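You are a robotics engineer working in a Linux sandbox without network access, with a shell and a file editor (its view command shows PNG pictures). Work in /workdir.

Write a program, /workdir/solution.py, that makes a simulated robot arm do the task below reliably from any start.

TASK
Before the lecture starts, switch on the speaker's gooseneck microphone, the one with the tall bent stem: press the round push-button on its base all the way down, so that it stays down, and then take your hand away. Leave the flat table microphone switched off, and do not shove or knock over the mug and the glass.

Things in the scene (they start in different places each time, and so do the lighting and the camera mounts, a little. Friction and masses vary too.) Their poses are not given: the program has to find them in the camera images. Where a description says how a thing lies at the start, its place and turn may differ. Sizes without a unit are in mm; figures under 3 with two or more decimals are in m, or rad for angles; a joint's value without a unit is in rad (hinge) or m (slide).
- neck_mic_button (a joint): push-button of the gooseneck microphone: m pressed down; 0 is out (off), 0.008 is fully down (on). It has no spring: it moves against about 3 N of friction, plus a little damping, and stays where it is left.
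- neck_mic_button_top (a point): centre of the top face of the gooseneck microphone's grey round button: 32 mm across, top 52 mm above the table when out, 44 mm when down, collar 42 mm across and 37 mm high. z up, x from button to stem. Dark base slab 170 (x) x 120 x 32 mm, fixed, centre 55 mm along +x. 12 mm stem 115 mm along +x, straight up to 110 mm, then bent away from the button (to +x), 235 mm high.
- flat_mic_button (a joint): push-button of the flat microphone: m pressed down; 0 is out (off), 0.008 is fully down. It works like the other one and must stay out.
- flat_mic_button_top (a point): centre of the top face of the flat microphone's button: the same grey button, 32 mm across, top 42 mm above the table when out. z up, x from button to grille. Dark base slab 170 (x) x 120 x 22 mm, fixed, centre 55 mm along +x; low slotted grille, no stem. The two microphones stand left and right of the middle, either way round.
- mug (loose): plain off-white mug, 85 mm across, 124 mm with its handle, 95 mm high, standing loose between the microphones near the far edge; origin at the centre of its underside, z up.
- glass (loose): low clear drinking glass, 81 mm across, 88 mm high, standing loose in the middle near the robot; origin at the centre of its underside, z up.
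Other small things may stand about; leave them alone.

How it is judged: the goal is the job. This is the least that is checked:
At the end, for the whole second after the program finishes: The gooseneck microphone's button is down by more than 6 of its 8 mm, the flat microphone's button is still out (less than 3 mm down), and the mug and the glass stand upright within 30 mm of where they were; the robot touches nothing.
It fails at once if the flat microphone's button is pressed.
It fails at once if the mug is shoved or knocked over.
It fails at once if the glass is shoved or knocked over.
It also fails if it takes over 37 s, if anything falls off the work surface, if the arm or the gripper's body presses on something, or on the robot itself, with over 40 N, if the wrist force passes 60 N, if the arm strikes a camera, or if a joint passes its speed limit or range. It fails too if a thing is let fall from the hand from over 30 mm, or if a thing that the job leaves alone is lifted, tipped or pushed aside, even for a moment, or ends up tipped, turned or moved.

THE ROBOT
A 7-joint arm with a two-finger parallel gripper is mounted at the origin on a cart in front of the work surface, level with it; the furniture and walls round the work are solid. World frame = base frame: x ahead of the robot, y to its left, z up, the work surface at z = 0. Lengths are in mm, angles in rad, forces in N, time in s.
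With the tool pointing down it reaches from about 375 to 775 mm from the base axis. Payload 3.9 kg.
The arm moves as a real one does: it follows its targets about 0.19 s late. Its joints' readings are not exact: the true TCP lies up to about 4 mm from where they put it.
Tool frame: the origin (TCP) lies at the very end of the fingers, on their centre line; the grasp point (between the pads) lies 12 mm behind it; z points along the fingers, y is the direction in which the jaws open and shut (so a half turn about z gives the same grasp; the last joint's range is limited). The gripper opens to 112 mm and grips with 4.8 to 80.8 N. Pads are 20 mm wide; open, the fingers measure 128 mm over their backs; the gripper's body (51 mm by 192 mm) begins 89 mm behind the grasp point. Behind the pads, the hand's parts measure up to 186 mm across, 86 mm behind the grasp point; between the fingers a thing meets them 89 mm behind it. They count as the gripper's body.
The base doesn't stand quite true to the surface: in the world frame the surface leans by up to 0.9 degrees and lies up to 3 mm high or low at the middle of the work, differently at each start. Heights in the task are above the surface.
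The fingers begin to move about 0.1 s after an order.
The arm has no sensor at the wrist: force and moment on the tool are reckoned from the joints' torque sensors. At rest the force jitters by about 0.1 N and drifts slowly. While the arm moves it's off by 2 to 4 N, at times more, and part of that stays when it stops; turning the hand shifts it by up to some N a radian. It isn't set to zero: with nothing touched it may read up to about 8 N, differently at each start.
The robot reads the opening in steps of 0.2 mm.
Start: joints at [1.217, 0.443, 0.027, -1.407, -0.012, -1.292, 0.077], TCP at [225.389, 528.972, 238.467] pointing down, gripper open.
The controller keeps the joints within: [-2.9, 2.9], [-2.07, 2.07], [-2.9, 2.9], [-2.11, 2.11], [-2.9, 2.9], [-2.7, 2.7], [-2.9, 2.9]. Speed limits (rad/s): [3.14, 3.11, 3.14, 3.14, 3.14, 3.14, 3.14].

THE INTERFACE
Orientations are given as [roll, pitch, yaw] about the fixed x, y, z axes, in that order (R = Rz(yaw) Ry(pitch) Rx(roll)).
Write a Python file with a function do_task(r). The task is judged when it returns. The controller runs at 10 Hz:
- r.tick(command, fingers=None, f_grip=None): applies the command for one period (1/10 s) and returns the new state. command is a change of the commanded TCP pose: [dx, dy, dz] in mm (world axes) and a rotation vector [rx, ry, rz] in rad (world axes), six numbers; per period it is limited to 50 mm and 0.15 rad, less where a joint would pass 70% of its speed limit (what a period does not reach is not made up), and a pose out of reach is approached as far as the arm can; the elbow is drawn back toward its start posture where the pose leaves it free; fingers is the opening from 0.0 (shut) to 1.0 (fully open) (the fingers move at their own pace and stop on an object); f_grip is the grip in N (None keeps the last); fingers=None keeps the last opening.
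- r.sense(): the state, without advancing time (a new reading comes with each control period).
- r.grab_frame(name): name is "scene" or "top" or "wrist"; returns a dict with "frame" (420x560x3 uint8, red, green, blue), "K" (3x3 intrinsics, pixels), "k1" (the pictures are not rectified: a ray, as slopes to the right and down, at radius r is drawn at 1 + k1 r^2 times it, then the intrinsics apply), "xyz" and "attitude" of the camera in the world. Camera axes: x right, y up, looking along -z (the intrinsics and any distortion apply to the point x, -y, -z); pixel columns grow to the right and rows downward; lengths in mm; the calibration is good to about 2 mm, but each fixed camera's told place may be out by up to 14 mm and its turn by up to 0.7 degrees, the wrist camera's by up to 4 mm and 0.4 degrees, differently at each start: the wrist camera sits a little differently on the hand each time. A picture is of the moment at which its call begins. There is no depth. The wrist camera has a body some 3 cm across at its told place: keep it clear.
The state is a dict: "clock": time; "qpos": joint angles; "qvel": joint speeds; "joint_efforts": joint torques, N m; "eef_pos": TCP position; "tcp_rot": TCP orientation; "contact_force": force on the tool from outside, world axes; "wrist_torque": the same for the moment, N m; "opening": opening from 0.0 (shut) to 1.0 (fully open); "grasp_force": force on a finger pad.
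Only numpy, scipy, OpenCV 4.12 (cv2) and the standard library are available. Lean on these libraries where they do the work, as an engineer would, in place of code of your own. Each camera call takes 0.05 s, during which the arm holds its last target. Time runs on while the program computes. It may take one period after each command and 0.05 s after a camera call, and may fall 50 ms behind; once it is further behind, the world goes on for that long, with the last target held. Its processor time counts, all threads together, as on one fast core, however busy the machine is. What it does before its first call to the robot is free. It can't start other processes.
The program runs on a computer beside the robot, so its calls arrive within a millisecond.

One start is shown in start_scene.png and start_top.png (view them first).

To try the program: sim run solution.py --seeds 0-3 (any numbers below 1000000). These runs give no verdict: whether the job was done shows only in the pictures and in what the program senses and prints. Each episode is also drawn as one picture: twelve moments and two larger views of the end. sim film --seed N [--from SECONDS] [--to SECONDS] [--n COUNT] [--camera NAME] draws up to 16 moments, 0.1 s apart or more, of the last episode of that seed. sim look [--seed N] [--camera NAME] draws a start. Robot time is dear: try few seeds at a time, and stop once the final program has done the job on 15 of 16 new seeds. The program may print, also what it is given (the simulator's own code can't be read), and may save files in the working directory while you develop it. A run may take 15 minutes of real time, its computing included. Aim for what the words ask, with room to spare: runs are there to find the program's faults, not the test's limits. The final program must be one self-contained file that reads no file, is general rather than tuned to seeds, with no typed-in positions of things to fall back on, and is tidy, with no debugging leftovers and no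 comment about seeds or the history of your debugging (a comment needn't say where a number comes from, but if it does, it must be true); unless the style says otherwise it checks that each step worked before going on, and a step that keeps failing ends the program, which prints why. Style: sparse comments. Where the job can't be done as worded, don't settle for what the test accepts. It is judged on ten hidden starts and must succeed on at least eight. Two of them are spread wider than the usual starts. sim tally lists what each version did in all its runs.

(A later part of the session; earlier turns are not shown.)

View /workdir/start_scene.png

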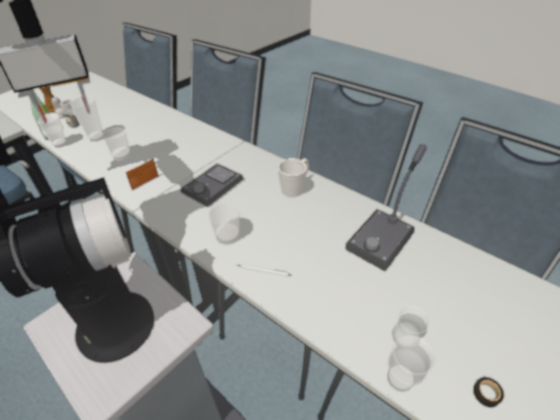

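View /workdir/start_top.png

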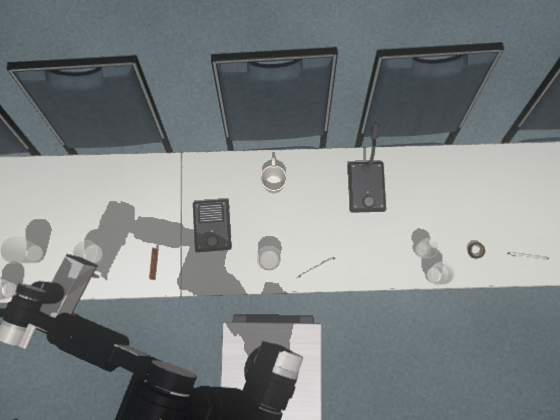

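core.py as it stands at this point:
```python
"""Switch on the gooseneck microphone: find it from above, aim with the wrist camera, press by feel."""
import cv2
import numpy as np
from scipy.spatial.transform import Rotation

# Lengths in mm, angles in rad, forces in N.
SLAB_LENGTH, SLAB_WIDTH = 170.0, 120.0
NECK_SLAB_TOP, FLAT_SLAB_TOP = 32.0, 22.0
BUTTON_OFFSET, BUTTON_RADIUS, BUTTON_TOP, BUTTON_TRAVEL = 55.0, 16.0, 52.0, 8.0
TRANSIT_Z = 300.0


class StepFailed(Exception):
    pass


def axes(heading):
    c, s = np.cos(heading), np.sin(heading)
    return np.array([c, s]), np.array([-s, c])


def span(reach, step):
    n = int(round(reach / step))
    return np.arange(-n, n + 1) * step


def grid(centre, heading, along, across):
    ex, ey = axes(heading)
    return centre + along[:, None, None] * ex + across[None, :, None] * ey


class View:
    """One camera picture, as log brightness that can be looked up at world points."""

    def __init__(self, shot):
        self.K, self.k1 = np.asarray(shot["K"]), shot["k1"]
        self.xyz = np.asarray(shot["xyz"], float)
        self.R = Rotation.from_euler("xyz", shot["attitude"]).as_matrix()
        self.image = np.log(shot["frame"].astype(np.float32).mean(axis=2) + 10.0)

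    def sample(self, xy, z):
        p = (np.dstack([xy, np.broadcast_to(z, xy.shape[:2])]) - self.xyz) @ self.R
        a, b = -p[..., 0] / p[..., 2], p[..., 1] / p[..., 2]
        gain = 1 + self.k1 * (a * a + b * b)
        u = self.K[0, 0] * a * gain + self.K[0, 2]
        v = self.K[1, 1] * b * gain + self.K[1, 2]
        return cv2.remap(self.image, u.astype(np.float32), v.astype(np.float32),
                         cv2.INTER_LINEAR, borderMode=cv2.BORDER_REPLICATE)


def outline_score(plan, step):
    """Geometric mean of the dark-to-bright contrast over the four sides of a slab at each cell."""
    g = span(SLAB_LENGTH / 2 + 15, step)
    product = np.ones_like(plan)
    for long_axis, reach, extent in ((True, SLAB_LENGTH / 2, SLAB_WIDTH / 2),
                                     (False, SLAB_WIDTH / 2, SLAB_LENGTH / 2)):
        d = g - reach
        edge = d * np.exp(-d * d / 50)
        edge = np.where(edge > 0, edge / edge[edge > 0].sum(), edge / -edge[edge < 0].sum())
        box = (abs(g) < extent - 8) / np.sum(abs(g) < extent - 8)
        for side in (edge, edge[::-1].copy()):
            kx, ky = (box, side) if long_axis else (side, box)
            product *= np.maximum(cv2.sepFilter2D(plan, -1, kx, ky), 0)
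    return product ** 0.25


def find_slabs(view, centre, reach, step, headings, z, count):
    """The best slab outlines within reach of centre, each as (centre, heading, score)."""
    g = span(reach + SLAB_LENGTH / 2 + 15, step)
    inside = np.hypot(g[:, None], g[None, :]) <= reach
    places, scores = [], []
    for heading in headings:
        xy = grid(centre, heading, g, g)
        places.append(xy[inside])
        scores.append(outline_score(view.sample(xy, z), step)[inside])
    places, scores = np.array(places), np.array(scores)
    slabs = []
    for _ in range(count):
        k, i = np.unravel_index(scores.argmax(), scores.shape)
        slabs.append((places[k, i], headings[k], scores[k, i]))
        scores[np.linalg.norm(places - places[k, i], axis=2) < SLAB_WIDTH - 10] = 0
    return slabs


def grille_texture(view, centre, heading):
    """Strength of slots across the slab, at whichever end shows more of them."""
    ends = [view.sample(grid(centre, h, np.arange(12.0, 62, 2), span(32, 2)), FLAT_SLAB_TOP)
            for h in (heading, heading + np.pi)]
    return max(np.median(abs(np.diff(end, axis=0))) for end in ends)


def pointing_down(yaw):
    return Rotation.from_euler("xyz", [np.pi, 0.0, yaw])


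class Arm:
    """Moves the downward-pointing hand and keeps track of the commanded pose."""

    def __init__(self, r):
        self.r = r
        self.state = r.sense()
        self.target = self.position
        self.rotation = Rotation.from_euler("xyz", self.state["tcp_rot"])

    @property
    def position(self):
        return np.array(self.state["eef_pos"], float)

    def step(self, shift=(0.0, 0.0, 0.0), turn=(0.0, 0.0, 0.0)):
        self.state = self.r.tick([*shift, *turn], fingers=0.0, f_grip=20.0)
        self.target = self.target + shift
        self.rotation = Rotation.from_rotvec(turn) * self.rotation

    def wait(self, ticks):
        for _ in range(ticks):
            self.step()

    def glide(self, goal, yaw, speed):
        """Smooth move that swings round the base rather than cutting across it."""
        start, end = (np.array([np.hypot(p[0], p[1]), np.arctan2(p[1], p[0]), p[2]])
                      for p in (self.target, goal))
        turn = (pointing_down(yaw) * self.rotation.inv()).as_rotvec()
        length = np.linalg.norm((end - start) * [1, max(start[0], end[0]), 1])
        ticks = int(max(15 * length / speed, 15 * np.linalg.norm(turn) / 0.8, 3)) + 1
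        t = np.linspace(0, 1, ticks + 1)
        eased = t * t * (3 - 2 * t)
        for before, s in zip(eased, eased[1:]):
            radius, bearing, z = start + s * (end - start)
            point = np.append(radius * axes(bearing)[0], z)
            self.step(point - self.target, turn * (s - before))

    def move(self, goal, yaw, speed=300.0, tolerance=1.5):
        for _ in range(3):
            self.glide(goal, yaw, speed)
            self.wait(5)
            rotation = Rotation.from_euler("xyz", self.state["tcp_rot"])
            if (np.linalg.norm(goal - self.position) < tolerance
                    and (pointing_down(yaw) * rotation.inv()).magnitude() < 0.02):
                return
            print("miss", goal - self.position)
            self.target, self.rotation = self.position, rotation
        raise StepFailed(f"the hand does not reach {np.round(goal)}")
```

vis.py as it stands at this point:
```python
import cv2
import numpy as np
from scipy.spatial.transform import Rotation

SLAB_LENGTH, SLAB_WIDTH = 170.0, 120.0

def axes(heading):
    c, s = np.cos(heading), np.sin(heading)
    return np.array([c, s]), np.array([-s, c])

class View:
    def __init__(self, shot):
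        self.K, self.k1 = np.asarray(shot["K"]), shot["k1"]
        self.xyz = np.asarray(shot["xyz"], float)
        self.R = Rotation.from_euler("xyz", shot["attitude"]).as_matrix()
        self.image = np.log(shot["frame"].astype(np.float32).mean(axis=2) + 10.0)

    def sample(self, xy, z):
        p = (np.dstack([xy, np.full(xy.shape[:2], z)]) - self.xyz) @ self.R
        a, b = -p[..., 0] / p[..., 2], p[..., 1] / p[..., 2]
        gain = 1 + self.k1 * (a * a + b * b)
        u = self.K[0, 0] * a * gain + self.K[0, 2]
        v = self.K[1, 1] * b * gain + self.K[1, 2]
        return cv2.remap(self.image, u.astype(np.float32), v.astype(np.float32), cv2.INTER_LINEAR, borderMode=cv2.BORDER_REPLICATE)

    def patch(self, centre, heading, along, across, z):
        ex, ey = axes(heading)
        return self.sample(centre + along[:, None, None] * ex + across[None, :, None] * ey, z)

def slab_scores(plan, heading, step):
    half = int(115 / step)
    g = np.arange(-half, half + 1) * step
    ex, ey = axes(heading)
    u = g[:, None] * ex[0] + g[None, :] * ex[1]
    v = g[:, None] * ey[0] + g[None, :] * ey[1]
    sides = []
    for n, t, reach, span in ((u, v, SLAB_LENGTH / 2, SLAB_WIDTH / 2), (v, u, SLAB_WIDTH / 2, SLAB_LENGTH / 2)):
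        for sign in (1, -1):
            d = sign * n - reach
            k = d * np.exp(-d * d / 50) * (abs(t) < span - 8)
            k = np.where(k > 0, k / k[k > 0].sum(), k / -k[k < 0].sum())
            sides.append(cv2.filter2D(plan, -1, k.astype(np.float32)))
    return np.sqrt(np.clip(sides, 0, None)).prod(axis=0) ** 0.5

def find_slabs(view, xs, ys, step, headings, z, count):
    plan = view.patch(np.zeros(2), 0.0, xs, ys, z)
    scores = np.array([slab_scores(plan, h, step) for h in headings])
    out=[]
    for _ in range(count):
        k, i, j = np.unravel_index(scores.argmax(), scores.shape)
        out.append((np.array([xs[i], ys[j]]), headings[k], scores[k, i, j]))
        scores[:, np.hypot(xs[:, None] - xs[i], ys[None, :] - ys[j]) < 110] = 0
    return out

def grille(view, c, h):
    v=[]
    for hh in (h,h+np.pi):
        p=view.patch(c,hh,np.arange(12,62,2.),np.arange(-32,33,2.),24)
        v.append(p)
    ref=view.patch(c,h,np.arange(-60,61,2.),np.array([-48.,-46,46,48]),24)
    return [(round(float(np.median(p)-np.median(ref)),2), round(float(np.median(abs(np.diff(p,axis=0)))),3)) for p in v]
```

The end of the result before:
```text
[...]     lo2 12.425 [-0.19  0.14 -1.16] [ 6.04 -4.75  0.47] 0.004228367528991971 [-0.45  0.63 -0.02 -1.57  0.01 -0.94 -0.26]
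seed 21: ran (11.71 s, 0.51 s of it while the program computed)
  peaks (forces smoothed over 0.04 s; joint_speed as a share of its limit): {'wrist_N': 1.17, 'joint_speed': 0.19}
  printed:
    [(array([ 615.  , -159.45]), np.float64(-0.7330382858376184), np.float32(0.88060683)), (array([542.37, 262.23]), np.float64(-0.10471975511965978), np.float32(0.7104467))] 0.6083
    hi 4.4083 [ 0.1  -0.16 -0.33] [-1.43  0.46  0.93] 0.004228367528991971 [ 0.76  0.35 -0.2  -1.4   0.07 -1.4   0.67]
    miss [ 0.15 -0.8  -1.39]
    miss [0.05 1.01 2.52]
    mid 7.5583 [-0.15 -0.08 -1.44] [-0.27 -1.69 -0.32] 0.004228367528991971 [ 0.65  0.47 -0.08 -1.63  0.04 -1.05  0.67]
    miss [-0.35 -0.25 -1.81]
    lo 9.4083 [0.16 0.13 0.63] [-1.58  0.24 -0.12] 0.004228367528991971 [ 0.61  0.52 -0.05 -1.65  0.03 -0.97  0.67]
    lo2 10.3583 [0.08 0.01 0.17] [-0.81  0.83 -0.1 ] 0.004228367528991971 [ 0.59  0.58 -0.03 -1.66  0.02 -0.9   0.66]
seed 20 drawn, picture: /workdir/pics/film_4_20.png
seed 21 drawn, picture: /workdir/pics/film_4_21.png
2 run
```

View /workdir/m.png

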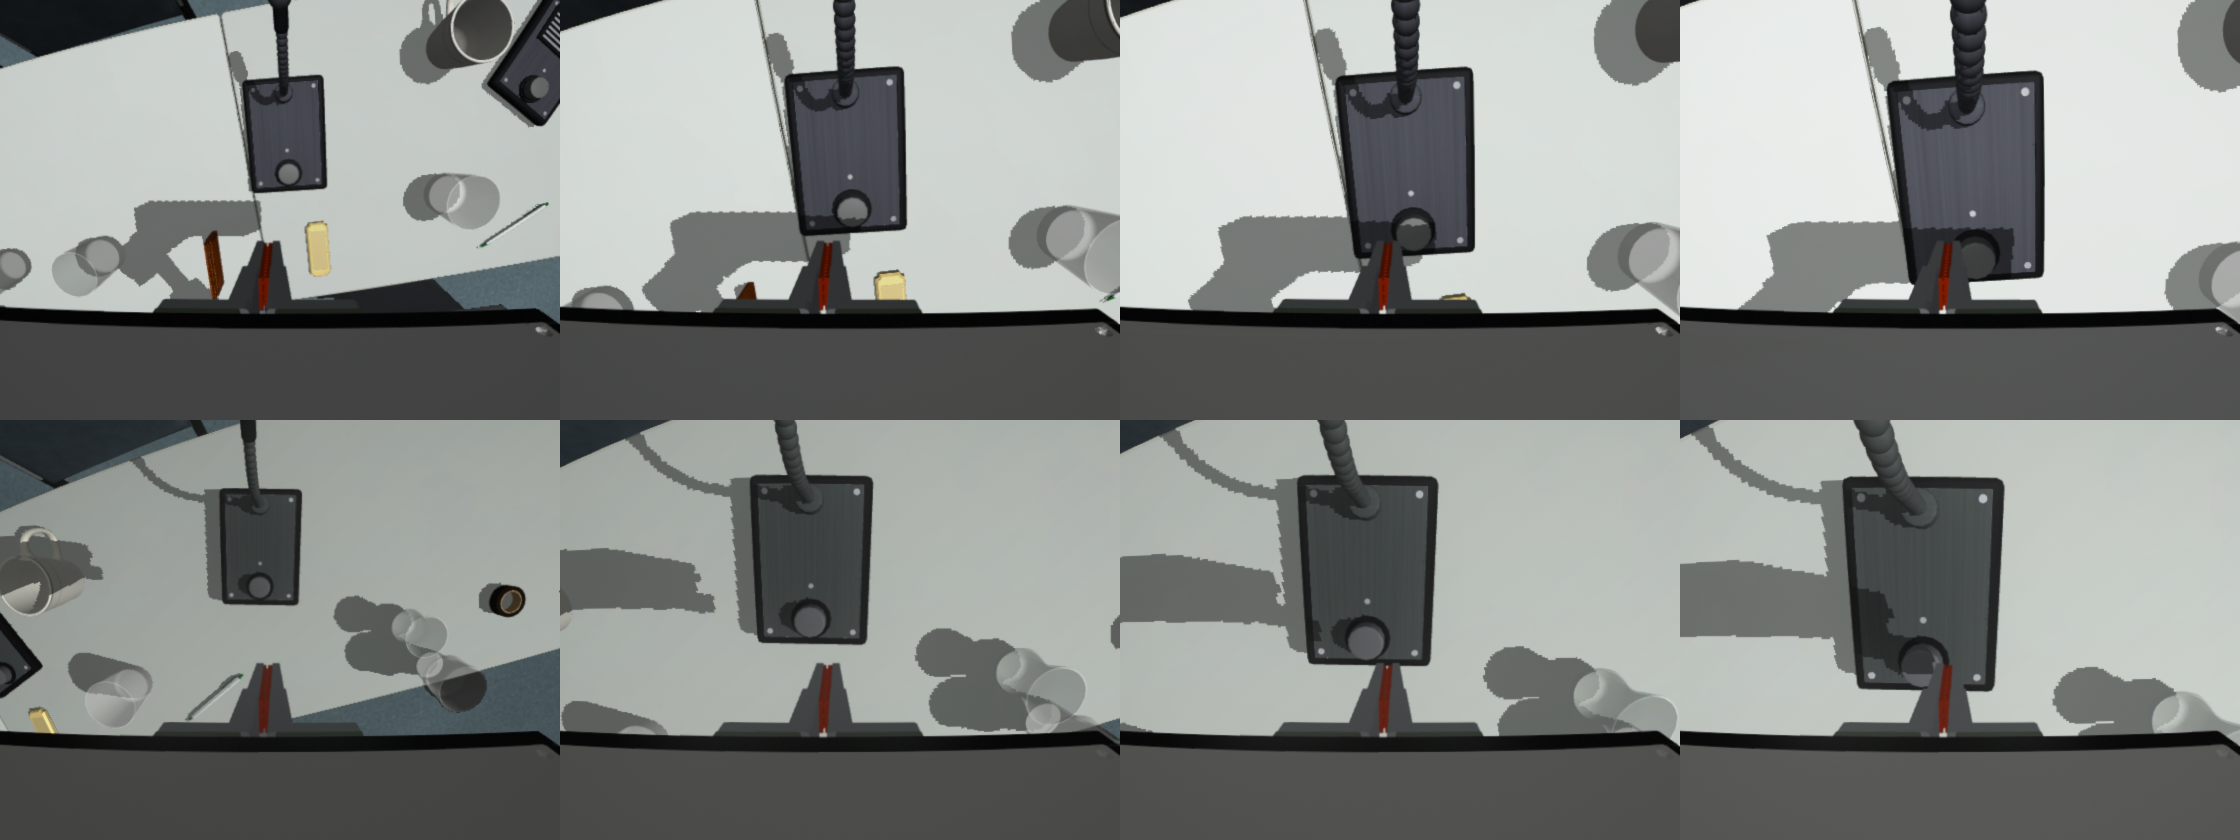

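```bash
cd /workdir; cat > btn.py <<'E'
def find_button(view, guess, z, reach):
    """Centre of the button's bright top face, on the plane at height z, and its rim contrast."""
    angles = np.linspace(0, 2 * np.pi, 48, endpoint=False)
    spokes = np.column_stack([np.cos(angles), np.sin(angles)])
    pixel = (view.xyz[2] - z) / view.K[0, 0]
    centre = guess
    for half, step in ((reach, 1.0), (1.5, 0.1)):
        g = span(half, step)
        centres = grid(centre, 0.0, g, g).reshape(-1, 1, 2)
        inner, outer = (view.sample(centres + spokes * (BUTTON_RADIUS + d), z) for d in (-pixel, pixel))
        scores = np.sqrt(np.maximum(inner - outer, 0)).mean(axis=1) ** 2
        centre = centres[scores.argmax(), 0]
    return centre, scores.max()
E
cat > t2.py <<'E'
from core import *
exec(open('btn.py').read())
import pickle,glob,time
R=[]
for f in sorted(glob.glob('data/w_*')):
    D=pickle.load(open(f,'rb'))
    v=View(D['hi']);t=time.time()
    (c,h,q),=find_slabs(v,D['c'],50,2.5,D['h']+span(.12,.02),32,1)
    b=c-55*axes(h)[0]
    print(c,h,q,b,grille_texture(v,c,h),time.time()-t, 'other end',find_button(v,c+55*axes(h)[0],52,12))
    row=[]
    for n in ('hi','mid','lo'):
        v=View(D[n]);t=time.time(); p,s=find_button(v,b,52,12); print(n,p,s,time.time()-t)
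        im=v.sample(grid(p,h,-span(30,.15),-span(30,.15)),52); im=cv2.cvtColor(np.clip((np.exp(im)-10)*2,0,255).astype('u1'),8)
        cv2.circle(im,(200,200),107,(0,0,255),1); row.append(im)
    s=D['lo_s']; im=v.sample(grid(s['eef_pos'][:2],D['h'],-span(30,.15),-span(30,.15)),s['eef_pos'][2]); im=cv2.cvtColor(np.clip((np.exp(im)-10)*2,0,255).astype('u1'),8)
    cv2.drawMarker(im,(200,200),(0,0,255)); row.append(im)
    R.append(np.hstack(row))
cv2.imwrite('m.png',np.vstack(R))
E
python3 t2.py
```

View /workdir/m.png

```text
[526.60179564 245.4222576 ] -0.04471975511965978 1.3937687 [471.65678253 247.88102442] 0.0063574314 0.15322041511535645 other end (array([589.44680875, 238.46349079]), np.float32(0.05179264))
hi [472.85678253 247.88102442] 0.82329834 0.020045042037963867
mid [473.45678253 248.48102442] 0.61635005 0.021361589431762695
lo [473.35678253 248.38102442] 0.47389123 0.010642290115356445
[ 564.70985076 -281.66797416] -0.22943951023931955 1.0636483 [ 511.1511796  -269.15922748] 0.0059411526 0.12957048416137695 other end (array([ 628.46852192, -296.47672083]), np.float32(0.06248182))
hi [ 510.8511796  -270.85922748] 0.6486759 0.009233474731445312
mid [ 511.2511796  -271.75922748] 0.52825654 0.009212732315063477
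lo [ 510.8511796  -271.65922748] 0.44957852 0.014656305313110352
```

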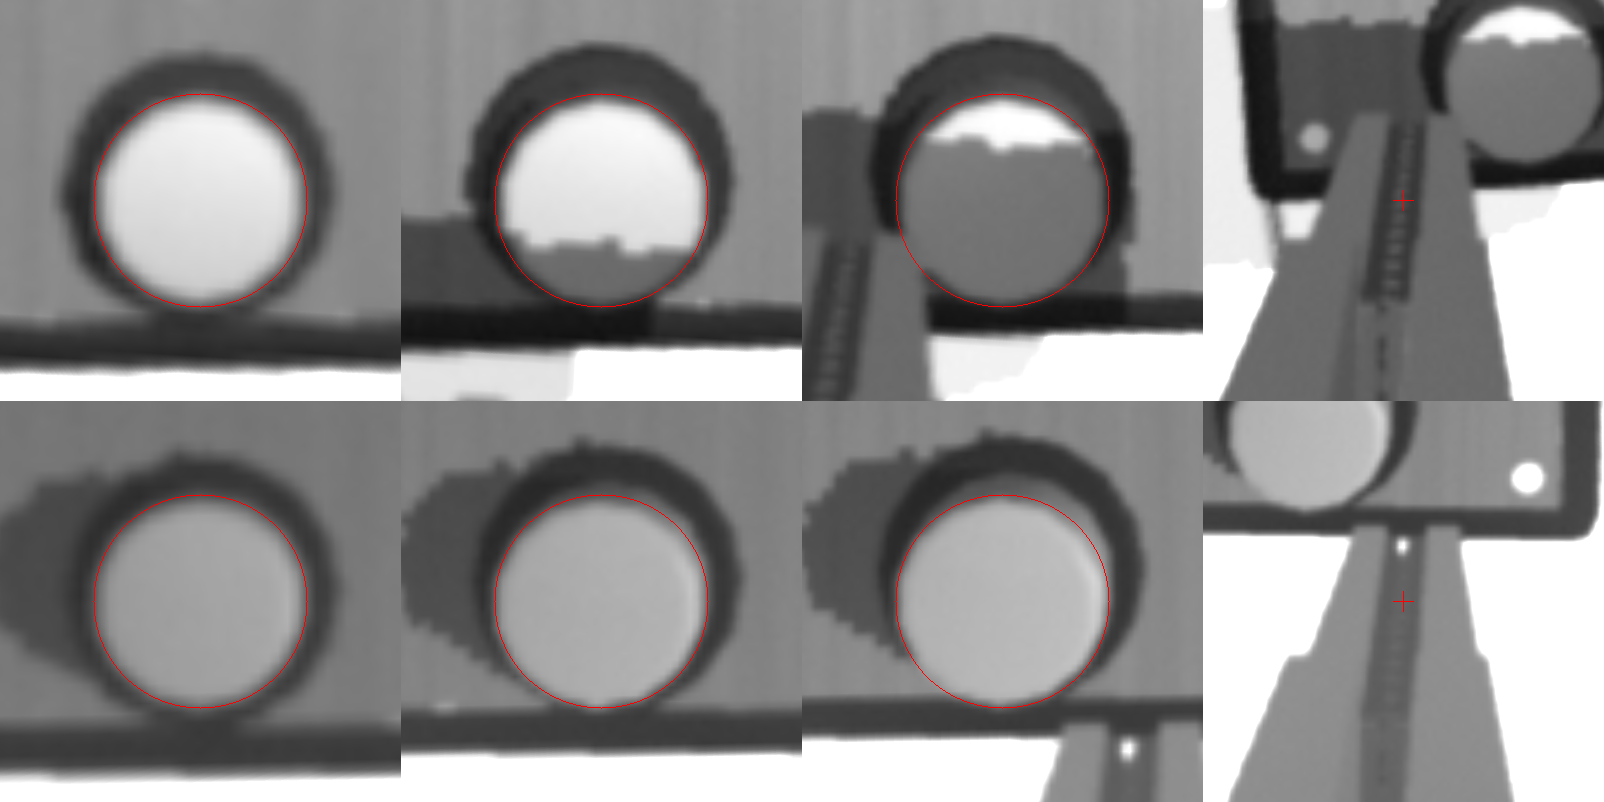

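```bash
cd /workdir; python3 - <<'E'
s=open('core.py').read()
s=s.replace('''TRANSIT_Z = 300.0
''','''TRANSIT_Z = 300.0       # fingertips clear the top of the stem
INSPECT_Z = 170.0
MIN_OUTLINE, MIN_RIM, MAX_PLAIN_TEXTURE = 0.45, 0.15, 0.05
STOP_FORCE = 14.0       # well above the button's friction plus the force reading's error
MIN_SINK = 6.5
''')
s=s.replace('def pointing_down',open('btn.py').read()+'\n\ndef pointing_down')
s=s.replace('            print("miss", goal - self.position)\n','').replace('tolerance=1.5','tolerance=5.0')
s=s.replace('''    def step(self''','''    @property
    def upward_force(self):
        return self.state["contact_force"][2]

    def look(self, camera):
        return View(self.r.grab_frame(camera))

    def step(self''')
s+='''

def attempt(step, *args):
    for tries_left in (2, 1, 0):
        try:
            return step(*args)
        except StepFailed:
            if not tries_left:
                raise


def survey(arm):
    """Centre and heading of the slab without a grille, from the overhead camera."""
    arm.wait(1)
    view = arm.look("top")
    slabs = find_slabs(view, np.array([550.0, 0.0]), 520, 5.0, np.radians(np.arange(-90, 90, 6)),
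                       (NECK_SLAB_TOP + FLAT_SLAB_TOP) / 2, 2)
    if min(score for _, _, score in slabs) < MIN_OUTLINE:
        raise StepFailed("the overhead camera does not show two microphones")
    textures = [grille_texture(view, centre, heading) for centre, heading, _ in slabs]
    if max(textures) < 2.5 * min(textures):
        raise StepFailed("the two microphones cannot be told apart")
    return slabs[int(np.argmin(textures))][:2]


def identify(arm, centre, heading):
    """Confirm the gooseneck's slab from above it; returns the button's place and the hand's yaw."""
    arm.move(np.append(centre - 95 * axes(heading)[0], TRANSIT_Z), heading, speed=400.0)
    view = arm.look("wrist")
    (centre, heading, score), = find_slabs(view, centre, 60, 2.5, heading + span(0.12, 0.02),
                                           NECK_SLAB_TOP, 1)
    if score < MIN_OUTLINE or grille_texture(view, centre, heading) > MAX_PLAIN_TEXTURE:
        raise StepFailed("the wrist camera does not confirm the gooseneck microphone")
    ends = [centre + sign * BUTTON_OFFSET * axes(heading)[0] for sign in (-1, 1)]
    button, rim = max((find_button(view, end, BUTTON_TOP, 10) for end in ends), key=lambda b: b[1])
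    if rim < MIN_RIM:
        raise StepFailed("no button is seen on the gooseneck microphone")
    return button, heading


def measure_button(arm, guess, yaw):
    """Centre of the button's top face, triangulated from a view on either side of it."""
    ex, ey = axes(yaw)
    normal, offset = np.zeros((3, 3)), np.zeros(3)
    for side in (1, -1):
        arm.move(np.append(guess - 30 * ex + side * 70 * ey, INSPECT_Z), yaw)
        view = arm.look("wrist")
        centre, rim = find_button(view, guess, BUTTON_TOP, 12)
        if rim < MIN_RIM:
            raise StepFailed("the button is not seen from close by")
        ray = np.append(centre, BUTTON_TOP) - view.xyz
        off_ray = np.eye(3) - np.outer(ray, ray) / (ray @ ray)
        normal += off_ray
        offset += off_ray @ view.xyz
    top = np.linalg.solve(normal, offset)
    if not -BUTTON_TRAVEL - 15 < top[2] - BUTTON_TOP < 15:
        raise StepFailed("the two views of the button disagree")
    return top


def press(arm, top, yaw, force):
    """Push down with the shut fingers until the button bottoms out, then lift off."""
    arm.move(np.append(top[:2], INSPECT_Z - 50), yaw)
    arm.move(top + [0, 0, 14], yaw)
    readings = []
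    for _ in range(5):
        arm.step([0, 0, -0.5])
        readings.append(arm.upward_force)
    unloaded = np.median(readings)
    floor = top[2] - BUTTON_TRAVEL - 14
    while arm.upward_force - unloaded < force and arm.target[2] > floor:
        arm.step([*(0.1 * (top - arm.position)[:2]), -0.5])
    bottomed = arm.upward_force - unloaded >= force
    arm.wait(3)
    arm.glide(arm.target + [0, 0, 70], yaw, 150.0)
    return bottomed


def switch_on(arm):
    centre, heading = attempt(survey, arm)
    arm.move(np.append(arm.position[:2], TRANSIT_Z), arm.state["tcp_rot"][2])
    button, yaw = attempt(identify, arm, centre, heading)
    top = attempt(measure_button, arm, button, yaw)
    for force in (STOP_FORCE, 1.5 * STOP_FORCE):
        bottomed = press(arm, top, yaw, force)
        sink = top[2] - attempt(measure_button, arm, button, yaw)[2]
        if bottomed and sink > MIN_SINK:
            return sink
    raise StepFailed(f"the button is seen {sink:.1f} mm down, end stop felt: {bottomed}")


def do_task(r):
    arm = Arm(r)
    try:
        sink = switch_on(arm)
        print(f"Gooseneck microphone is on: its button is seen {sink:.1f} mm down.")
    except StepFailed as failure:
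        print(f"Stopped: {failure}.")
'''
open('solution.py','w').write(s)
E
cat > wrap.txt <<'E'


import pickle, time
_do=do_task; _mb=measure_button; _fb=find_button; LOG={'st':[],'fr':[],'top':[],'fb':[]}
def measure_button(*a):
    t=_mb(*a); LOG['top'].append(t); print('top',np.round(t,1),round(a[0].state['clock'],1)); return t
def find_button(*a):
    t=_fb(*a); LOG['fb'].append((a[1:],t)); return t
class _R:
    def __init__(s,r): s.r=r
    def sense(s): return s.r.sense()
    def tick(s,c,**k):
        x=s.r.tick(c,**k); LOG['st'].append((c,x)); return x
    def grab_frame(s,n):
        f=s.r.grab_frame(n); LOG['fr'].append((n,f)); return f
def do_task(r):
    _do(_R(r))
    print('rims',[round(float(t[1]),2) for _,t in LOG['fb']],'lowest',np.round(min((x['eef_pos'] for _,x in LOG['st']),key=lambda p:p[2]),1))
    pickle.dump(LOG,open(f"data/r_{time.time():.3f}.pkl","wb"))
E
cat solution.py wrap.txt > dev.py; sim run dev.py --seeds 0-1
python3 - <<'E'
import pickle,glob,numpy as np
np.set_printoptions(precision=1,suppress=True)
for f in sorted(glob.glob('/workdir/data/r_*')):
    L=pickle.load(open(f,'rb')); z=237.8
    print(L['top'])
    for c,x in L['st']:
        z+=c[2]
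        if z<68: print(round(x['clock'],1),round(z,1),x['eef_pos'],x['contact_force'])
E
```

```text
seed 0: ran (18.84 s, 1.54 s of it while the program computed)
  peaks (forces smoothed over 0.04 s; joint_speed as a share of its limit): {'wrist_N': 24.97, 'joint_speed': 0.16}
  printed:
    top [536.1 168.5  53. ] 8.0
    top [536.  168.4  46.4] 17.5
    Gooseneck microphone is on: its button is seen 6.5 mm down.
    rims [0.79, 0.08, 0.59, 0.59, 0.73, 0.69] lowest [536.1 168.5  49.2]
seed 1: ran (29.13 s, 1.73 s of it while the program computed)
  peaks (forces smoothed over 0.04 s; joint_speed as a share of its limit): {'wrist_N': 30.24, 'joint_speed': 0.22}
  printed:
    top [ 485.6 -190.1   47.3] 9.4
    top [ 485.6 -190.2   42.2] 18.5
    top [ 485.6 -190.2   42.2] 27.8
    Stopped: the button is seen 5.1 mm down, end stop felt: True.
    rims [0.55, 0.04, 0.4, 0.44, 0.39, 0.53, 0.4, 0.53] lowest [ 485.6 -190.2   45.2]
seed 0 drawn, picture: /workdir/pics/film_6_0.png
seed 1 drawn, picture: /workdir/pics/film_6_1.png
2 run
[array([536.1, 168.5,  53. ]), array([536. , 168.4,  46.4])]
9.4 66.9 [537.8 171.9  92. ] [ 4.4 -2.4 -3.6]
9.5 66.9 [536.9 171.2  78.2] [ 6.2 -3.6 -4.2]
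9.6 66.9 [536.2 170.2  70.9] [ 5.5 -4.  -3.2]
9.7 66.9 [536.4 169.7  68.8] [ 5.5 -4.5 -2.9]
9.8 66.9 [536.5 169.5  68.3] [ 5.8 -4.5 -2.2]
9.9 66.9 [536.6 169.   68. ] [ 5.7 -4.8 -1.7]
10.0 66.4 [536.5 168.9  67.8] [ 5.1 -4.9 -1.8]
10.1 65.9 [536.4 168.9  67.5] [ 5.6 -4.3 -1.6]
10.2 65.4 [536.4 168.8  67.3] [ 5.8 -4.6 -1.7]
10.3 64.9 [536.5 168.9  67. ] [ 5.8 -4.8 -1.7]
10.4 64.4 [536.4 168.8  66.3] [ 5.8 -4.  -2. ]
10.5 63.9 [536.3 168.8  65.5] [ 5.7 -3.6 -2.2]
10.6 63.4 [536.2 168.7  65. ] [ 6.  -3.8 -2. ]
10.7 62.9 [536.2 168.7  64.5] [ 6.  -3.5 -1.7]
10.8 62.4 [536.2 168.7  64. ] [ 5.9 -3.3 -1.2]
10.9 61.9 [536.2 168.7  63.5] [ 5.7 -3.1 -1.8]
11.0 61.4 [536.2 168.6  63. ] [ 5.9 -3.2 -2.1]
11.1 60.9 [536.2 168.6  62.5] [ 5.3 -3.4 -2.2]
11.2 60.4 [536.2 168.6  62. ] [ 5.2 -3.5 -3. ]
11.3 59.9 [536.2 168.6  61.5] [ 4.7 -3.2 -3.3]
11.4 59.4 [536.1 168.6  61. ] [ 4.8 -3.3 -3.3]
11.5 58.9 [536.1 168.6  60.5] [ 5.1 -3.  -3.2]
11.6 58.4 [536.1 168.5  60. ] [ 4.8 -2.9 -2.9]
11.7 57.9 [536.1 168.5  59.5] [ 5.5 -3.2 -3.1]
11.8 57.4 [536.1 168.5  59. ] [ 5.7 -3.2 -3.4]
11.9 56.9 [536.1 168.5  58.5] [ 6.4 -2.7 -3.4]
12.0 56.4 [536.1 168.5  58. ] [ 6.3 -3.2 -3.7]
12.1 55.9 [536.1 168.5  57.5] [ 6.5 -3.1 -3.6]
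12.2 55.4 [536.1 168.5  57.1] [ 5.8 -2.8 -0.7]
12.3 54.9 [536.1 168.5  56.8] [ 5.2 -2.5 -0.4]
12.4 54.4 [536.1 168.5  56.2] [ 5.1 -2.2 -0.6]
12.5 53.9 [536.1 168.5  55.7] [ 5.7 -2.5 -0.5]
12.6 53.4 [536.1 168.5  55.1] [ 5.8 -2.1 -0.3]
12.7 52.9 [536.1 168.5  54.6] [ 6.  -1.9 -0.3]
12.8 52.4 [536.1 168.5  54. ] [ 6.4 -1.8 -0.2]
12.9 51.9 [536.1 168.5  53.5] [ 6.3 -2.3 -0.2]
13.0 51.4 [536.1 168.5  53. ] [ 6.7 -2.4  0. ]
13.1 50.9 [536.1 168.5  52.5] [ 6.8 -2.3  0.2]
13.2 50.4 [536.1 168.5  52. ] [ 6.4 -2.4  0.1]
13.3 49.9 [536.1 168.5  51.5] [ 5.6 -2.6  0.2]
13.4 49.4 [536.1 168.5  51. ] [ 5.  -1.9  0.1]
13.5 48.9 [536.1 168.5  50.5] [ 5.  -1.6  0.3]
13.6 48.4 [536.1 168.5  50. ] [ 5.3 -2.6 -0.1]
13.7 47.9 [536.1 168.5  49.6] [ 5.3 -2.2  3.2]
13.8 47.4 [536.1 168.5  49.5] [ 4.2 -2.2  6. ]
13.9 46.9 [536.1 168.6  49.5] [ 2.7 -2.   9.7]
14.0 46.4 [536.2 168.6  49.4] [ 1.7 -1.9 13.2]
14.1 46.4 [536.2 168.5  49.3] [ 0.7 -1.9 16.3]
14.2 46.4 [536.2 168.5  49.2] [ 0.4 -1.7 20.1]
14.3 46.4 [536.2 168.5  49.2] [ 0.1 -1.8 20.7]
14.4 49.4 [536.1 168.5  49.2] [ 0.  -1.9 21.2]
14.5 57.4 [536.2 168.6  49.2] [-0.4 -1.9 21.5]
[array([ 485.6, -190.1,   47.3]), array([ 485.6, -190.2,   42.2]), array([ 485.6, -190.2,   42.2])]
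10.8 61.3 [ 487.2 -191.1   92.3] [ 0.5 -1.4 -0.7]
10.9 61.3 [ 486.8 -189.9   77.1] [-0.8 -3.  -2.5]
11.0 61.3 [ 486.6 -188.7   68.4] [ 0.2 -1.2 -1.6]
11.1 61.3 [ 486.6 -188.8   64.9] [-0.2 -1.9 -2.2]
11.2 61.3 [ 486.5 -189.2   63.6] [-0.7 -3.1 -1.2]
11.3 61.3 [ 486.3 -189.4   62.9] [-0.4 -3.1 -1.1]
11.4 60.8 [ 486.2 -189.5   62.5] [-0.3 -3.2 -1.2]
11.5 60.3 [ 486.1 -189.4   62. ] [ 0.3 -3.5 -0.8]
11.6 59.8 [ 486.  -189.3   61.4] [ 0.  -3.2 -1.1]
11.7 59.3 [ 486.  -189.2   60.8] [ 0.1 -3.4 -1.8]
11.8 58.8 [ 485.9 -189.2   60.3] [-0.4 -4.  -1.3]
11.9 58.3 [ 485.9 -189.5   59.8] [-0.1 -4.1 -1.5]
12.0 57.8 [ 485.8 -189.6   59.3] [ 0.1 -4.4 -1.3]
12.1 57.3 [ 485.8 -189.8   58.8] [-0.1 -4.3 -1.1]
12.2 56.8 [ 485.8 -189.9   58.3] [-0.4 -3.8 -1. ]
12.3 56.3 [ 485.7 -189.9   57.8] [-0.2 -4.2 -0.5]
12.4 55.8 [ 485.7 -190.    57.3] [-0.8 -4.4  0. ]
12.5 55.3 [ 485.7 -190.    56.9] [-0.7 -3.7  0.3]
12.6 54.8 [ 485.7 -190.    56.4] [-1.  -3.1  0.9]
12.7 54.3 [ 485.7 -190.    55.9] [-1.2 -3.   1.1]
12.8 53.8 [ 485.7 -190.1   55.3] [-1.1 -3.2  0.6]
12.9 53.3 [ 485.7 -190.1   54.9] [-1.  -2.7  0.4]
13.0 52.8 [ 485.7 -190.1   54.3] [-0.9 -3.4  0.8]
13.1 52.3 [ 485.6 -190.1   53.8] [-1.  -3.4  0.8]
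13.2 51.8 [ 485.6 -190.1   53.4] [-1.5 -3.   2.4]
13.3 51.3 [ 485.6 -190.1   53.1] [-1.5 -2.5  3.7]
13.4 50.8 [ 485.6 -190.1   52.6] [-1.3 -2.5  4.1]
13.5 50.3 [ 485.6 -190.1   52. ] [-1.1 -2.3  4.2]
13.6 49.8 [ 485.6 -190.1   51.4] [-1.2 -2.5  3.6]
13.7 49.3 [ 485.6 -190.1   50.9] [-1.2 -1.8  3.4]
13.8 48.8 [ 485.6 -190.1   50.4] [-0.7 -1.8  2.8]
13.9 48.3 [ 485.6 -190.1   49.9] [-1.2 -1.5  2.2]
14.0 47.8 [ 485.6 -190.1   49.4] [-1.2 -1.5  2.4]
14.1 47.3 [ 485.6 -190.1   48.8] [-1.2 -1.4  2.6]
14.2 46.8 [ 485.6 -190.1   48.4] [-0.8 -1.2  2.7]
14.3 46.3 [ 485.6 -190.1   47.9] [-1.4 -1.7  2.8]
14.4 45.8 [ 485.6 -190.1   47.4] [-1.8 -1.5  2.1]
14.5 45.3 [ 485.6 -190.1   46.9] [-1.9 -1.4  2.1]
14.6 44.8 [ 485.6 -190.1   46.4] [-1.6 -1.2  2.1]
14.7 44.3 [ 485.6 -190.1   45.8] [-1.6 -1.3  2.6]
14.8 43.8 [ 485.6 -190.1   45.6] [-2.3 -0.4  8.3]
14.9 43.3 [ 485.6 -190.1   45.5] [-3.6  0.4 11.8]
15.0 42.8 [ 485.6 -190.1   45.4] [-4.3  0.8 15.8]
15.1 42.8 [ 485.6 -190.1   45.4] [-5.1  1.1 19.8]
15.2 42.8 [ 485.6 -190.1   45.3] [-5.7  1.4 20.9]
15.3 42.8 [ 485.6 -190.1   45.3] [-5.9  1.5 21. ]
15.4 45.8 [ 485.6 -190.1   45.3] [-5.9  1.6 21.5]
15.5 53.7 [ 485.6 -190.1   45.3] [-6.   2.  21.3]
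15.6 64.9 [ 485.4 -190.1   45.7] [ 1.7 -3.1 -0.1]
19.9 61.3 [ 487.7 -190.5   91.9] [-0.6 -2.9 -0.6]
20.0 61.3 [ 486.8 -190.3   76.9] [-1.3 -3.  -1.2]
20.1 61.3 [ 486.2 -190.1   68.3] [-1.  -1.6 -1.9]
20.2 61.3 [ 486.1 -190.1   64.9] [-1.6 -2.6 -1.4]
20.3 61.3 [ 486.2 -190.1   63.6] [-1.2 -2.5 -2. ]
20.4 61.3 [ 486.1 -190.1   63. ] [-0.9 -2.4 -2.1]
20.5 60.8 [ 486.  -190.    62.6] [-0.6 -2.9 -1.4]
20.6 60.3 [ 485.9 -189.9   62.1] [-0.5 -3.6 -1.1]
20.7 59.8 [ 485.8 -189.9   61.5] [-1.1 -3.8 -0.3]
20.8 59.3 [ 485.8 -189.9   61. ] [-1.2 -4.2 -0.4]
20.9 58.8 [ 485.8 -189.8   60.4] [-1.1 -4.  -0.8]
21.0 58.3 [ 485.8 -189.8   59.9] [-1.  -3.9 -0.7]
21.1 57.8 [ 485.8 -189.8   59.4] [-0.9 -4.4 -0.7]
21.2 57.3 [ 485.8 -189.8   58.9] [-0.2 -4.2 -0.8]
21.3 56.8 [ 485.8 -189.8   58.4] [-0.5 -3.8 -0.8]
21.4 56.3 [ 485.8 -189.8   57.9] [-0.7 -4.  -0.5]
21.5 55.8 [ 485.8 -189.7   57.4] [-0.5 -3.5 -0.1]
21.6 55.3 [ 485.8 -189.7   56.9] [-0.5 -3.7 -0.1]
21.7 54.8 [ 485.8 -189.7   56.4] [-0.7 -3.5 -0.2]
21.8 54.3 [ 485.8 -189.7   55.9] [-0.3 -2.9  0.2]
21.9 53.8 [ 485.8 -189.7   55.4] [-1.1 -3.3  0. ]
22.0 53.3 [ 485.8 -189.7   54.9] [-0.9 -3.3 -0.7]
22.1 52.8 [ 485.8 -189.7   54.3] [-0.9 -3.3 -0.6]
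22.2 52.3 [ 485.8 -189.6   53.8] [-0.5 -3.4 -0.4]
22.3 51.8 [ 485.8 -189.6   53.3] [-0.6 -3.2 -0.2]
22.4 51.3 [ 485.8 -189.6   52.8] [-1.  -3.2 -0.2]
22.5 50.8 [ 485.8 -189.6   52.3] [-1.  -3.   0.2]
22.6 50.3 [ 485.8 -189.6   51.8] [-1.3 -2.7  0.3]
22.7 49.8 [ 485.7 -189.8   51.3] [-0.8 -2.6  0. ]
22.8 49.3 [ 485.6 -190.2   50.8] [-0.3 -2.8  0.3]
22.9 48.8 [ 485.6 -190.3   50.3] [-0.1 -2.   0.7]
23.0 48.3 [ 485.6 -190.3   49.8] [-0.9 -1.6  0.9]
23.1 47.8 [ 485.6 -190.3   49.3] [-0.9 -1.7  1. ]
23.2 47.3 [ 485.6 -190.1   48.8] [-0.3 -1.5  0.8]
23.3 46.8 [ 485.6 -190.1   48.3] [-0.6 -1.8  1. ]
23.4 46.3 [ 485.6 -190.1   47.8] [-0.1 -1.7  0.7]
23.5 45.8 [ 485.6 -190.1   47.3] [-0.2 -1.4  0.6]
23.6 45.3 [ 485.6 -190.1   46.8] [-0.3 -1.4  0.6]
23.7 44.8 [ 485.6 -190.2   46.3] [-0.2 -1.5  0.3]
23.8 44.3 [ 485.6 -190.2   45.8] [ 0.5 -2.2  0.5]
23.9 43.8 [ 485.6 -190.2   45.6] [-0.1 -1.2  7. ]
24.0 43.3 [ 485.6 -190.2   45.6] [-1.  -0.5 10.9]
24.1 42.8 [ 485.6 -190.2   45.5] [-2.2  0.1 15.2]
24.2 42.3 [ 485.6 -190.2   45.4] [-3.2  1.  19.6]
24.3 41.8 [ 485.6 -190.3   45.3] [-3.7  2.8 23.7]
24.4 41.8 [ 485.6 -190.3   45.2] [-4.7  3.6 27.4]
24.5 41.8 [ 485.6 -190.2   45.2] [-5.   4.  28.8]
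24.6 41.8 [ 485.6 -190.2   45.2] [-4.9  4.1 29.3]
24.7 44.8 [ 485.6 -190.3   45.2] [-4.9  4.3 29.2]
24.8 52.7 [ 485.6 -190.3   45.2] [-4.7  4.7 29.1]
24.9 63.9 [ 485.5 -190.2   45.6] [ 4.2 -0.7  5.4]
```

```bash
cd /workdir; cat > t3.py <<'E'
from solution import *
import pickle,glob,sys
def rim(view,guess,z,R,arc,w):
    away=guess-view.xyz[:2]
    ang=np.arctan2(away[1],away[0])+np.linspace(-arc,arc,48)
    sp=np.column_stack([np.cos(ang),np.sin(ang)]); pixel=(view.xyz[2]-z)/view.K[0,0]*w
    g=span(2.5,.1); cs=grid(guess,0,g,g).reshape(-1,1,2)
    i,o=(view.sample(cs+sp*(R+d),z) for d in(-pixel,pixel))
    s=np.sqrt(np.maximum(i-o,0)).mean(1)**2
    return cs[s.argmax(),0]
def tri(vs,cs):
    N=np.zeros((3,3));o=np.zeros(3)
    for v,c in zip(vs,cs):
        r=np.append(c,52)-v.xyz;P=np.eye(3)-np.outer(r,r)/(r@r);N+=P;o+=P@v.xyz
    return np.linalg.solve(N,o)
rows=[]
for f in sorted(glob.glob('data/r_*')):
    L=pickle.load(open(f,'rb'))
    vs=[View(x) for n,x in L['fr'] if n=='wrist'][1:5]; cs=[t[0] for _,t in L['fb']][2:6]
    out=[]
    for R,arc,w in((16,1.2,1),(16,1.57,1),(15.5,1.57,1),(16,1.57,.6),(16,1.3,.6)):
        c2=[rim(v,c,52,R,arc,w) for v,c in zip(vs,cs)]
        a,b=tri(vs[:2],c2[:2]),tri(vs[2:],c2[2:]); out.append((round(float(a[2]),1),round(float(a[2]-b[2]),1)))
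    print(out,round(min(x['eef_pos'][2] for _,x in L['st'])+8.3,1))
    row=[]
    for v,p in zip(vs,c2):
        im=v.sample(grid(p,0,-span(30,.2),-span(30,.2)),52); im=cv2.cvtColor(np.clip((np.exp(im)-10)*1.7,0,255).astype('u1'),8)
        cv2.circle(im,(150,150),80,(0,0,255),1); row.append(im)
    rows.append(np.hstack(row))
cv2.imwrite('m.png',np.vstack(rows[-4:]))
E
python3 t3.py
```

View /workdir/m.png

View /workdir/pics/film_6_1.png

```text
[(51.9, 7.3), (51.9, 7.6), (54.0, 7.4), (52.8, 8.0), (52.7, 8.0)] 57.5
[(47.0, 7.6), (46.8, 7.2), (49.4, 7.5), (47.3, 7.7), (47.5, 8.0)] 53.5
```

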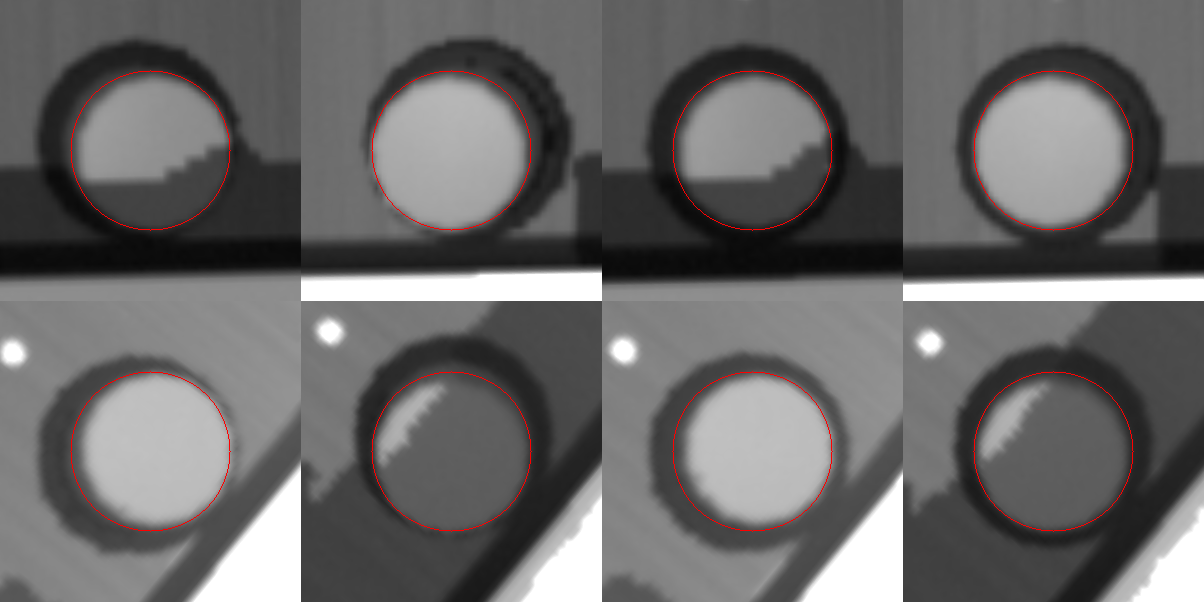

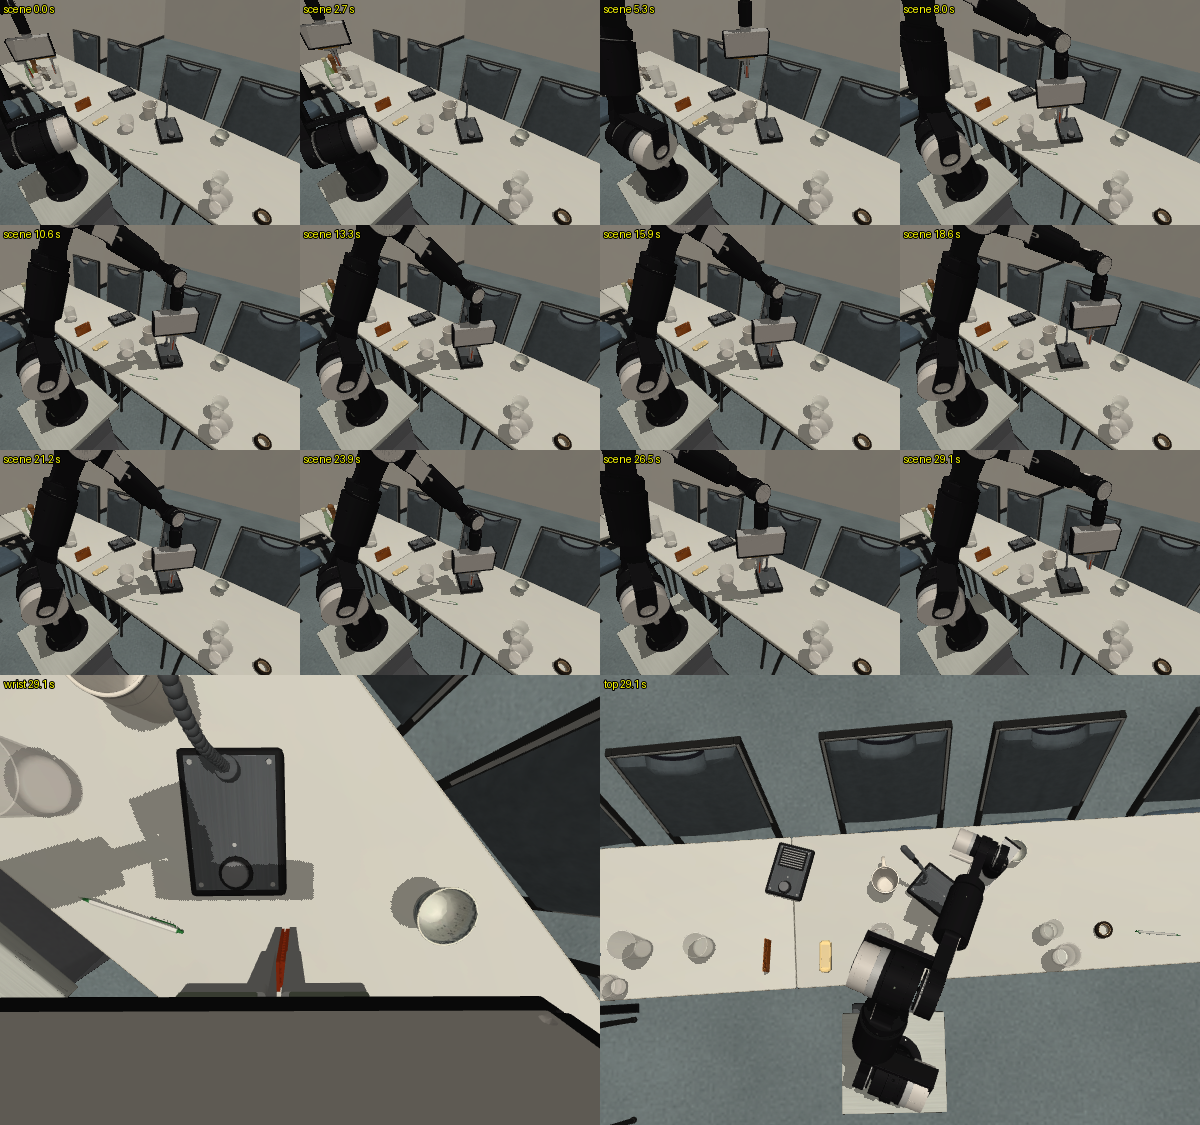

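```bash
cd /workdir; python3 - <<'E'
s=open('solution.py').read()
a=s.index('def find_button'); b=s.index('def pointing_down')
s=s[:a]+'''def fit_rim(view, guess, reach, step, arc):
    """Best circle of the button's size near guess, using the arc that faces away from the camera."""
    away = guess - view.xyz[:2]
    angles = np.arctan2(away[1], away[0]) + np.linspace(-arc, arc, 48)
    spokes = np.column_stack([np.cos(angles), np.sin(angles)])
    gap = 0.7 * (view.xyz[2] - BUTTON_TOP) / view.K[0, 0]
    centres = grid(guess, 0.0, span(reach, step), span(reach, step)).reshape(-1, 1, 2)
    inner, outer = (view.sample(centres + spokes * (FACE_RADIUS + d), BUTTON_TOP) for d in (-gap, gap))
    scores = np.sqrt(np.maximum(inner - outer, 0)).mean(axis=1) ** 2
    return centres[scores.argmax(), 0], scores.max()


def find_button(view, guess):
    """Where the button's face appears on the plane at its nominal height, and its rim contrast."""
    rough, contrast = fit_rim(view, guess, 12, 0.5, np.pi)
    # The near half of the rim blends into the button's side wall, so the fine fit leaves it out.
    return fit_rim(view, rough, 2.5, 0.1, np.pi / 2)[0], contrast


def viewpoint(xy, z):
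    radius = np.linalg.norm(xy)
    return np.append(xy * np.clip(radius, *VIEW_REACH) / radius, z)


'''+s[b:]
s=s.replace('''BUTTON_OFFSET, BUTTON_RADIUS, BUTTON_TOP, BUTTON_TRAVEL = 55.0, 16.0, 52.0, 8.0
''','''BUTTON_OFFSET, BUTTON_TOP, BUTTON_TRAVEL = 55.0, 52.0, 8.0
FACE_RADIUS = 15.0      # the button's bright face looks a little smaller than the button
''')
s=s.replace('INSPECT_Z = 170.0\n','INSPECT_Z = 170.0\nVIEW_REACH = (395.0, 740.0)\n')
s=s.replace('0.45, 0.15, 0.05','0.45, 0.12, 0.05').replace('STOP_FORCE = 14.0','STOP_FORCE = 12.0')
s=s.replace('MIN_SINK = 6.5\n','MIN_SINK = 6.5\nLAST_RETRY_TIME = 23.0  # s\n')
s=s.replace('find_button(view, end, BUTTON_TOP, 10)','find_button(view, end)').replace('find_button(view, guess, BUTTON_TOP, 12)','find_button(view, guess)')
s=s.replace('np.append(centre - 95 * axes(heading)[0], TRANSIT_Z)','viewpoint(centre - 95 * axes(heading)[0], TRANSIT_Z)')
s=s.replace('np.append(guess - 30 * ex + side * 70 * ey, INSPECT_Z)','viewpoint(guess - 30 * ex + side * 70 * ey, INSPECT_Z)')
s=s.replace('''        self.r = r
''','''        self.r = r
        self.opening = 0.0
''').replace('fingers=0.0','fingers=self.opening')
s=s.replace('''            return sink
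''','''            return sink
        if arm.state["clock"] > LAST_RETRY_TIME:
            break
''')
s+='''    arm.opening = 0.2
    arm.wait(5)
'''
s=s.replace('np.broadcast_to(z, xy.shape[:2])','np.full(xy.shape[:2], z)')
open('solution.py','w').write(s)
E
cat solution.py wrap.txt > dev.py; sim run dev.py --seeds 20-23
```

```text
seed 20: ran (21.52 s, 1.32 s of it while the program computed)
  peaks (forces smoothed over 0.04 s; joint_speed as a share of its limit): {'wrist_N': 21.2, 'joint_speed': 0.19}
  printed:
    top [ 512.  -271.4   56.3] 9.4
    top [ 511.8 -271.6   48.3] 19.7
    Gooseneck microphone is on: its button is seen 8.0 mm down.
    rims [0.42, 0.05, 0.36, 0.29, 0.48, 0.43] lowest [ 512.1 -271.5   48.4]
seed 21: ran (19.85 s, 1.45 s of it while the program computed)
  peaks (forces smoothed over 0.04 s; joint_speed as a share of its limit): {'wrist_N': 18.86, 'joint_speed': 0.18}
  printed:
    top [472.9 248.5  52.4] 8.0
    top [472.9 248.4  44.6] 18.0
    Gooseneck microphone is on: its button is seen 7.8 mm down.
    rims [0.62, 0.06, 0.56, 0.51, 0.65, 0.66] lowest [472.9 248.4  45.5]
seed 22: ran (20.04 s, 1.44 s of it while the program computed)
  peaks (forces smoothed over 0.04 s; joint_speed as a share of its limit): {'wrist_N': 18.81, 'joint_speed': 0.19}
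  printed:
    top [ 495.8 -109.7   47.5] 8.9
    top [ 495.7 -109.9   39.8] 18.2
    Gooseneck microphone is on: its button is seen 7.7 mm down.
    rims [0.56, 0.1, 0.47, 0.48, 0.53, 0.59] lowest [ 495.8 -109.8   44.1]
seed 23: ran (20.19 s, 0.59 s of it while the program computed)
  peaks (forces smoothed over 0.04 s; joint_speed as a share of its limit): {'wrist_N': 20.11, 'joint_speed': 0.17}
  printed:
    top [424.1 275.9  55.3] 7.6
    top [424.1 275.8  47.8] 18.3
    Gooseneck microphone is on: its button is seen 7.5 mm down.
    rims [0.59, 0.06, 0.41, 0.47, 0.58, 0.67] lowest [424.2 275.9  45.1]
seed 20 drawn, picture: /workdir/pics/film_10_20.png
seed 21 drawn, picture: /workdir/pics/film_10_21.png
seed 22 drawn, picture: /workdir/pics/film_10_22.png
seed 23 drawn, picture: /workdir/pics/film_10_23.png
4 run
```

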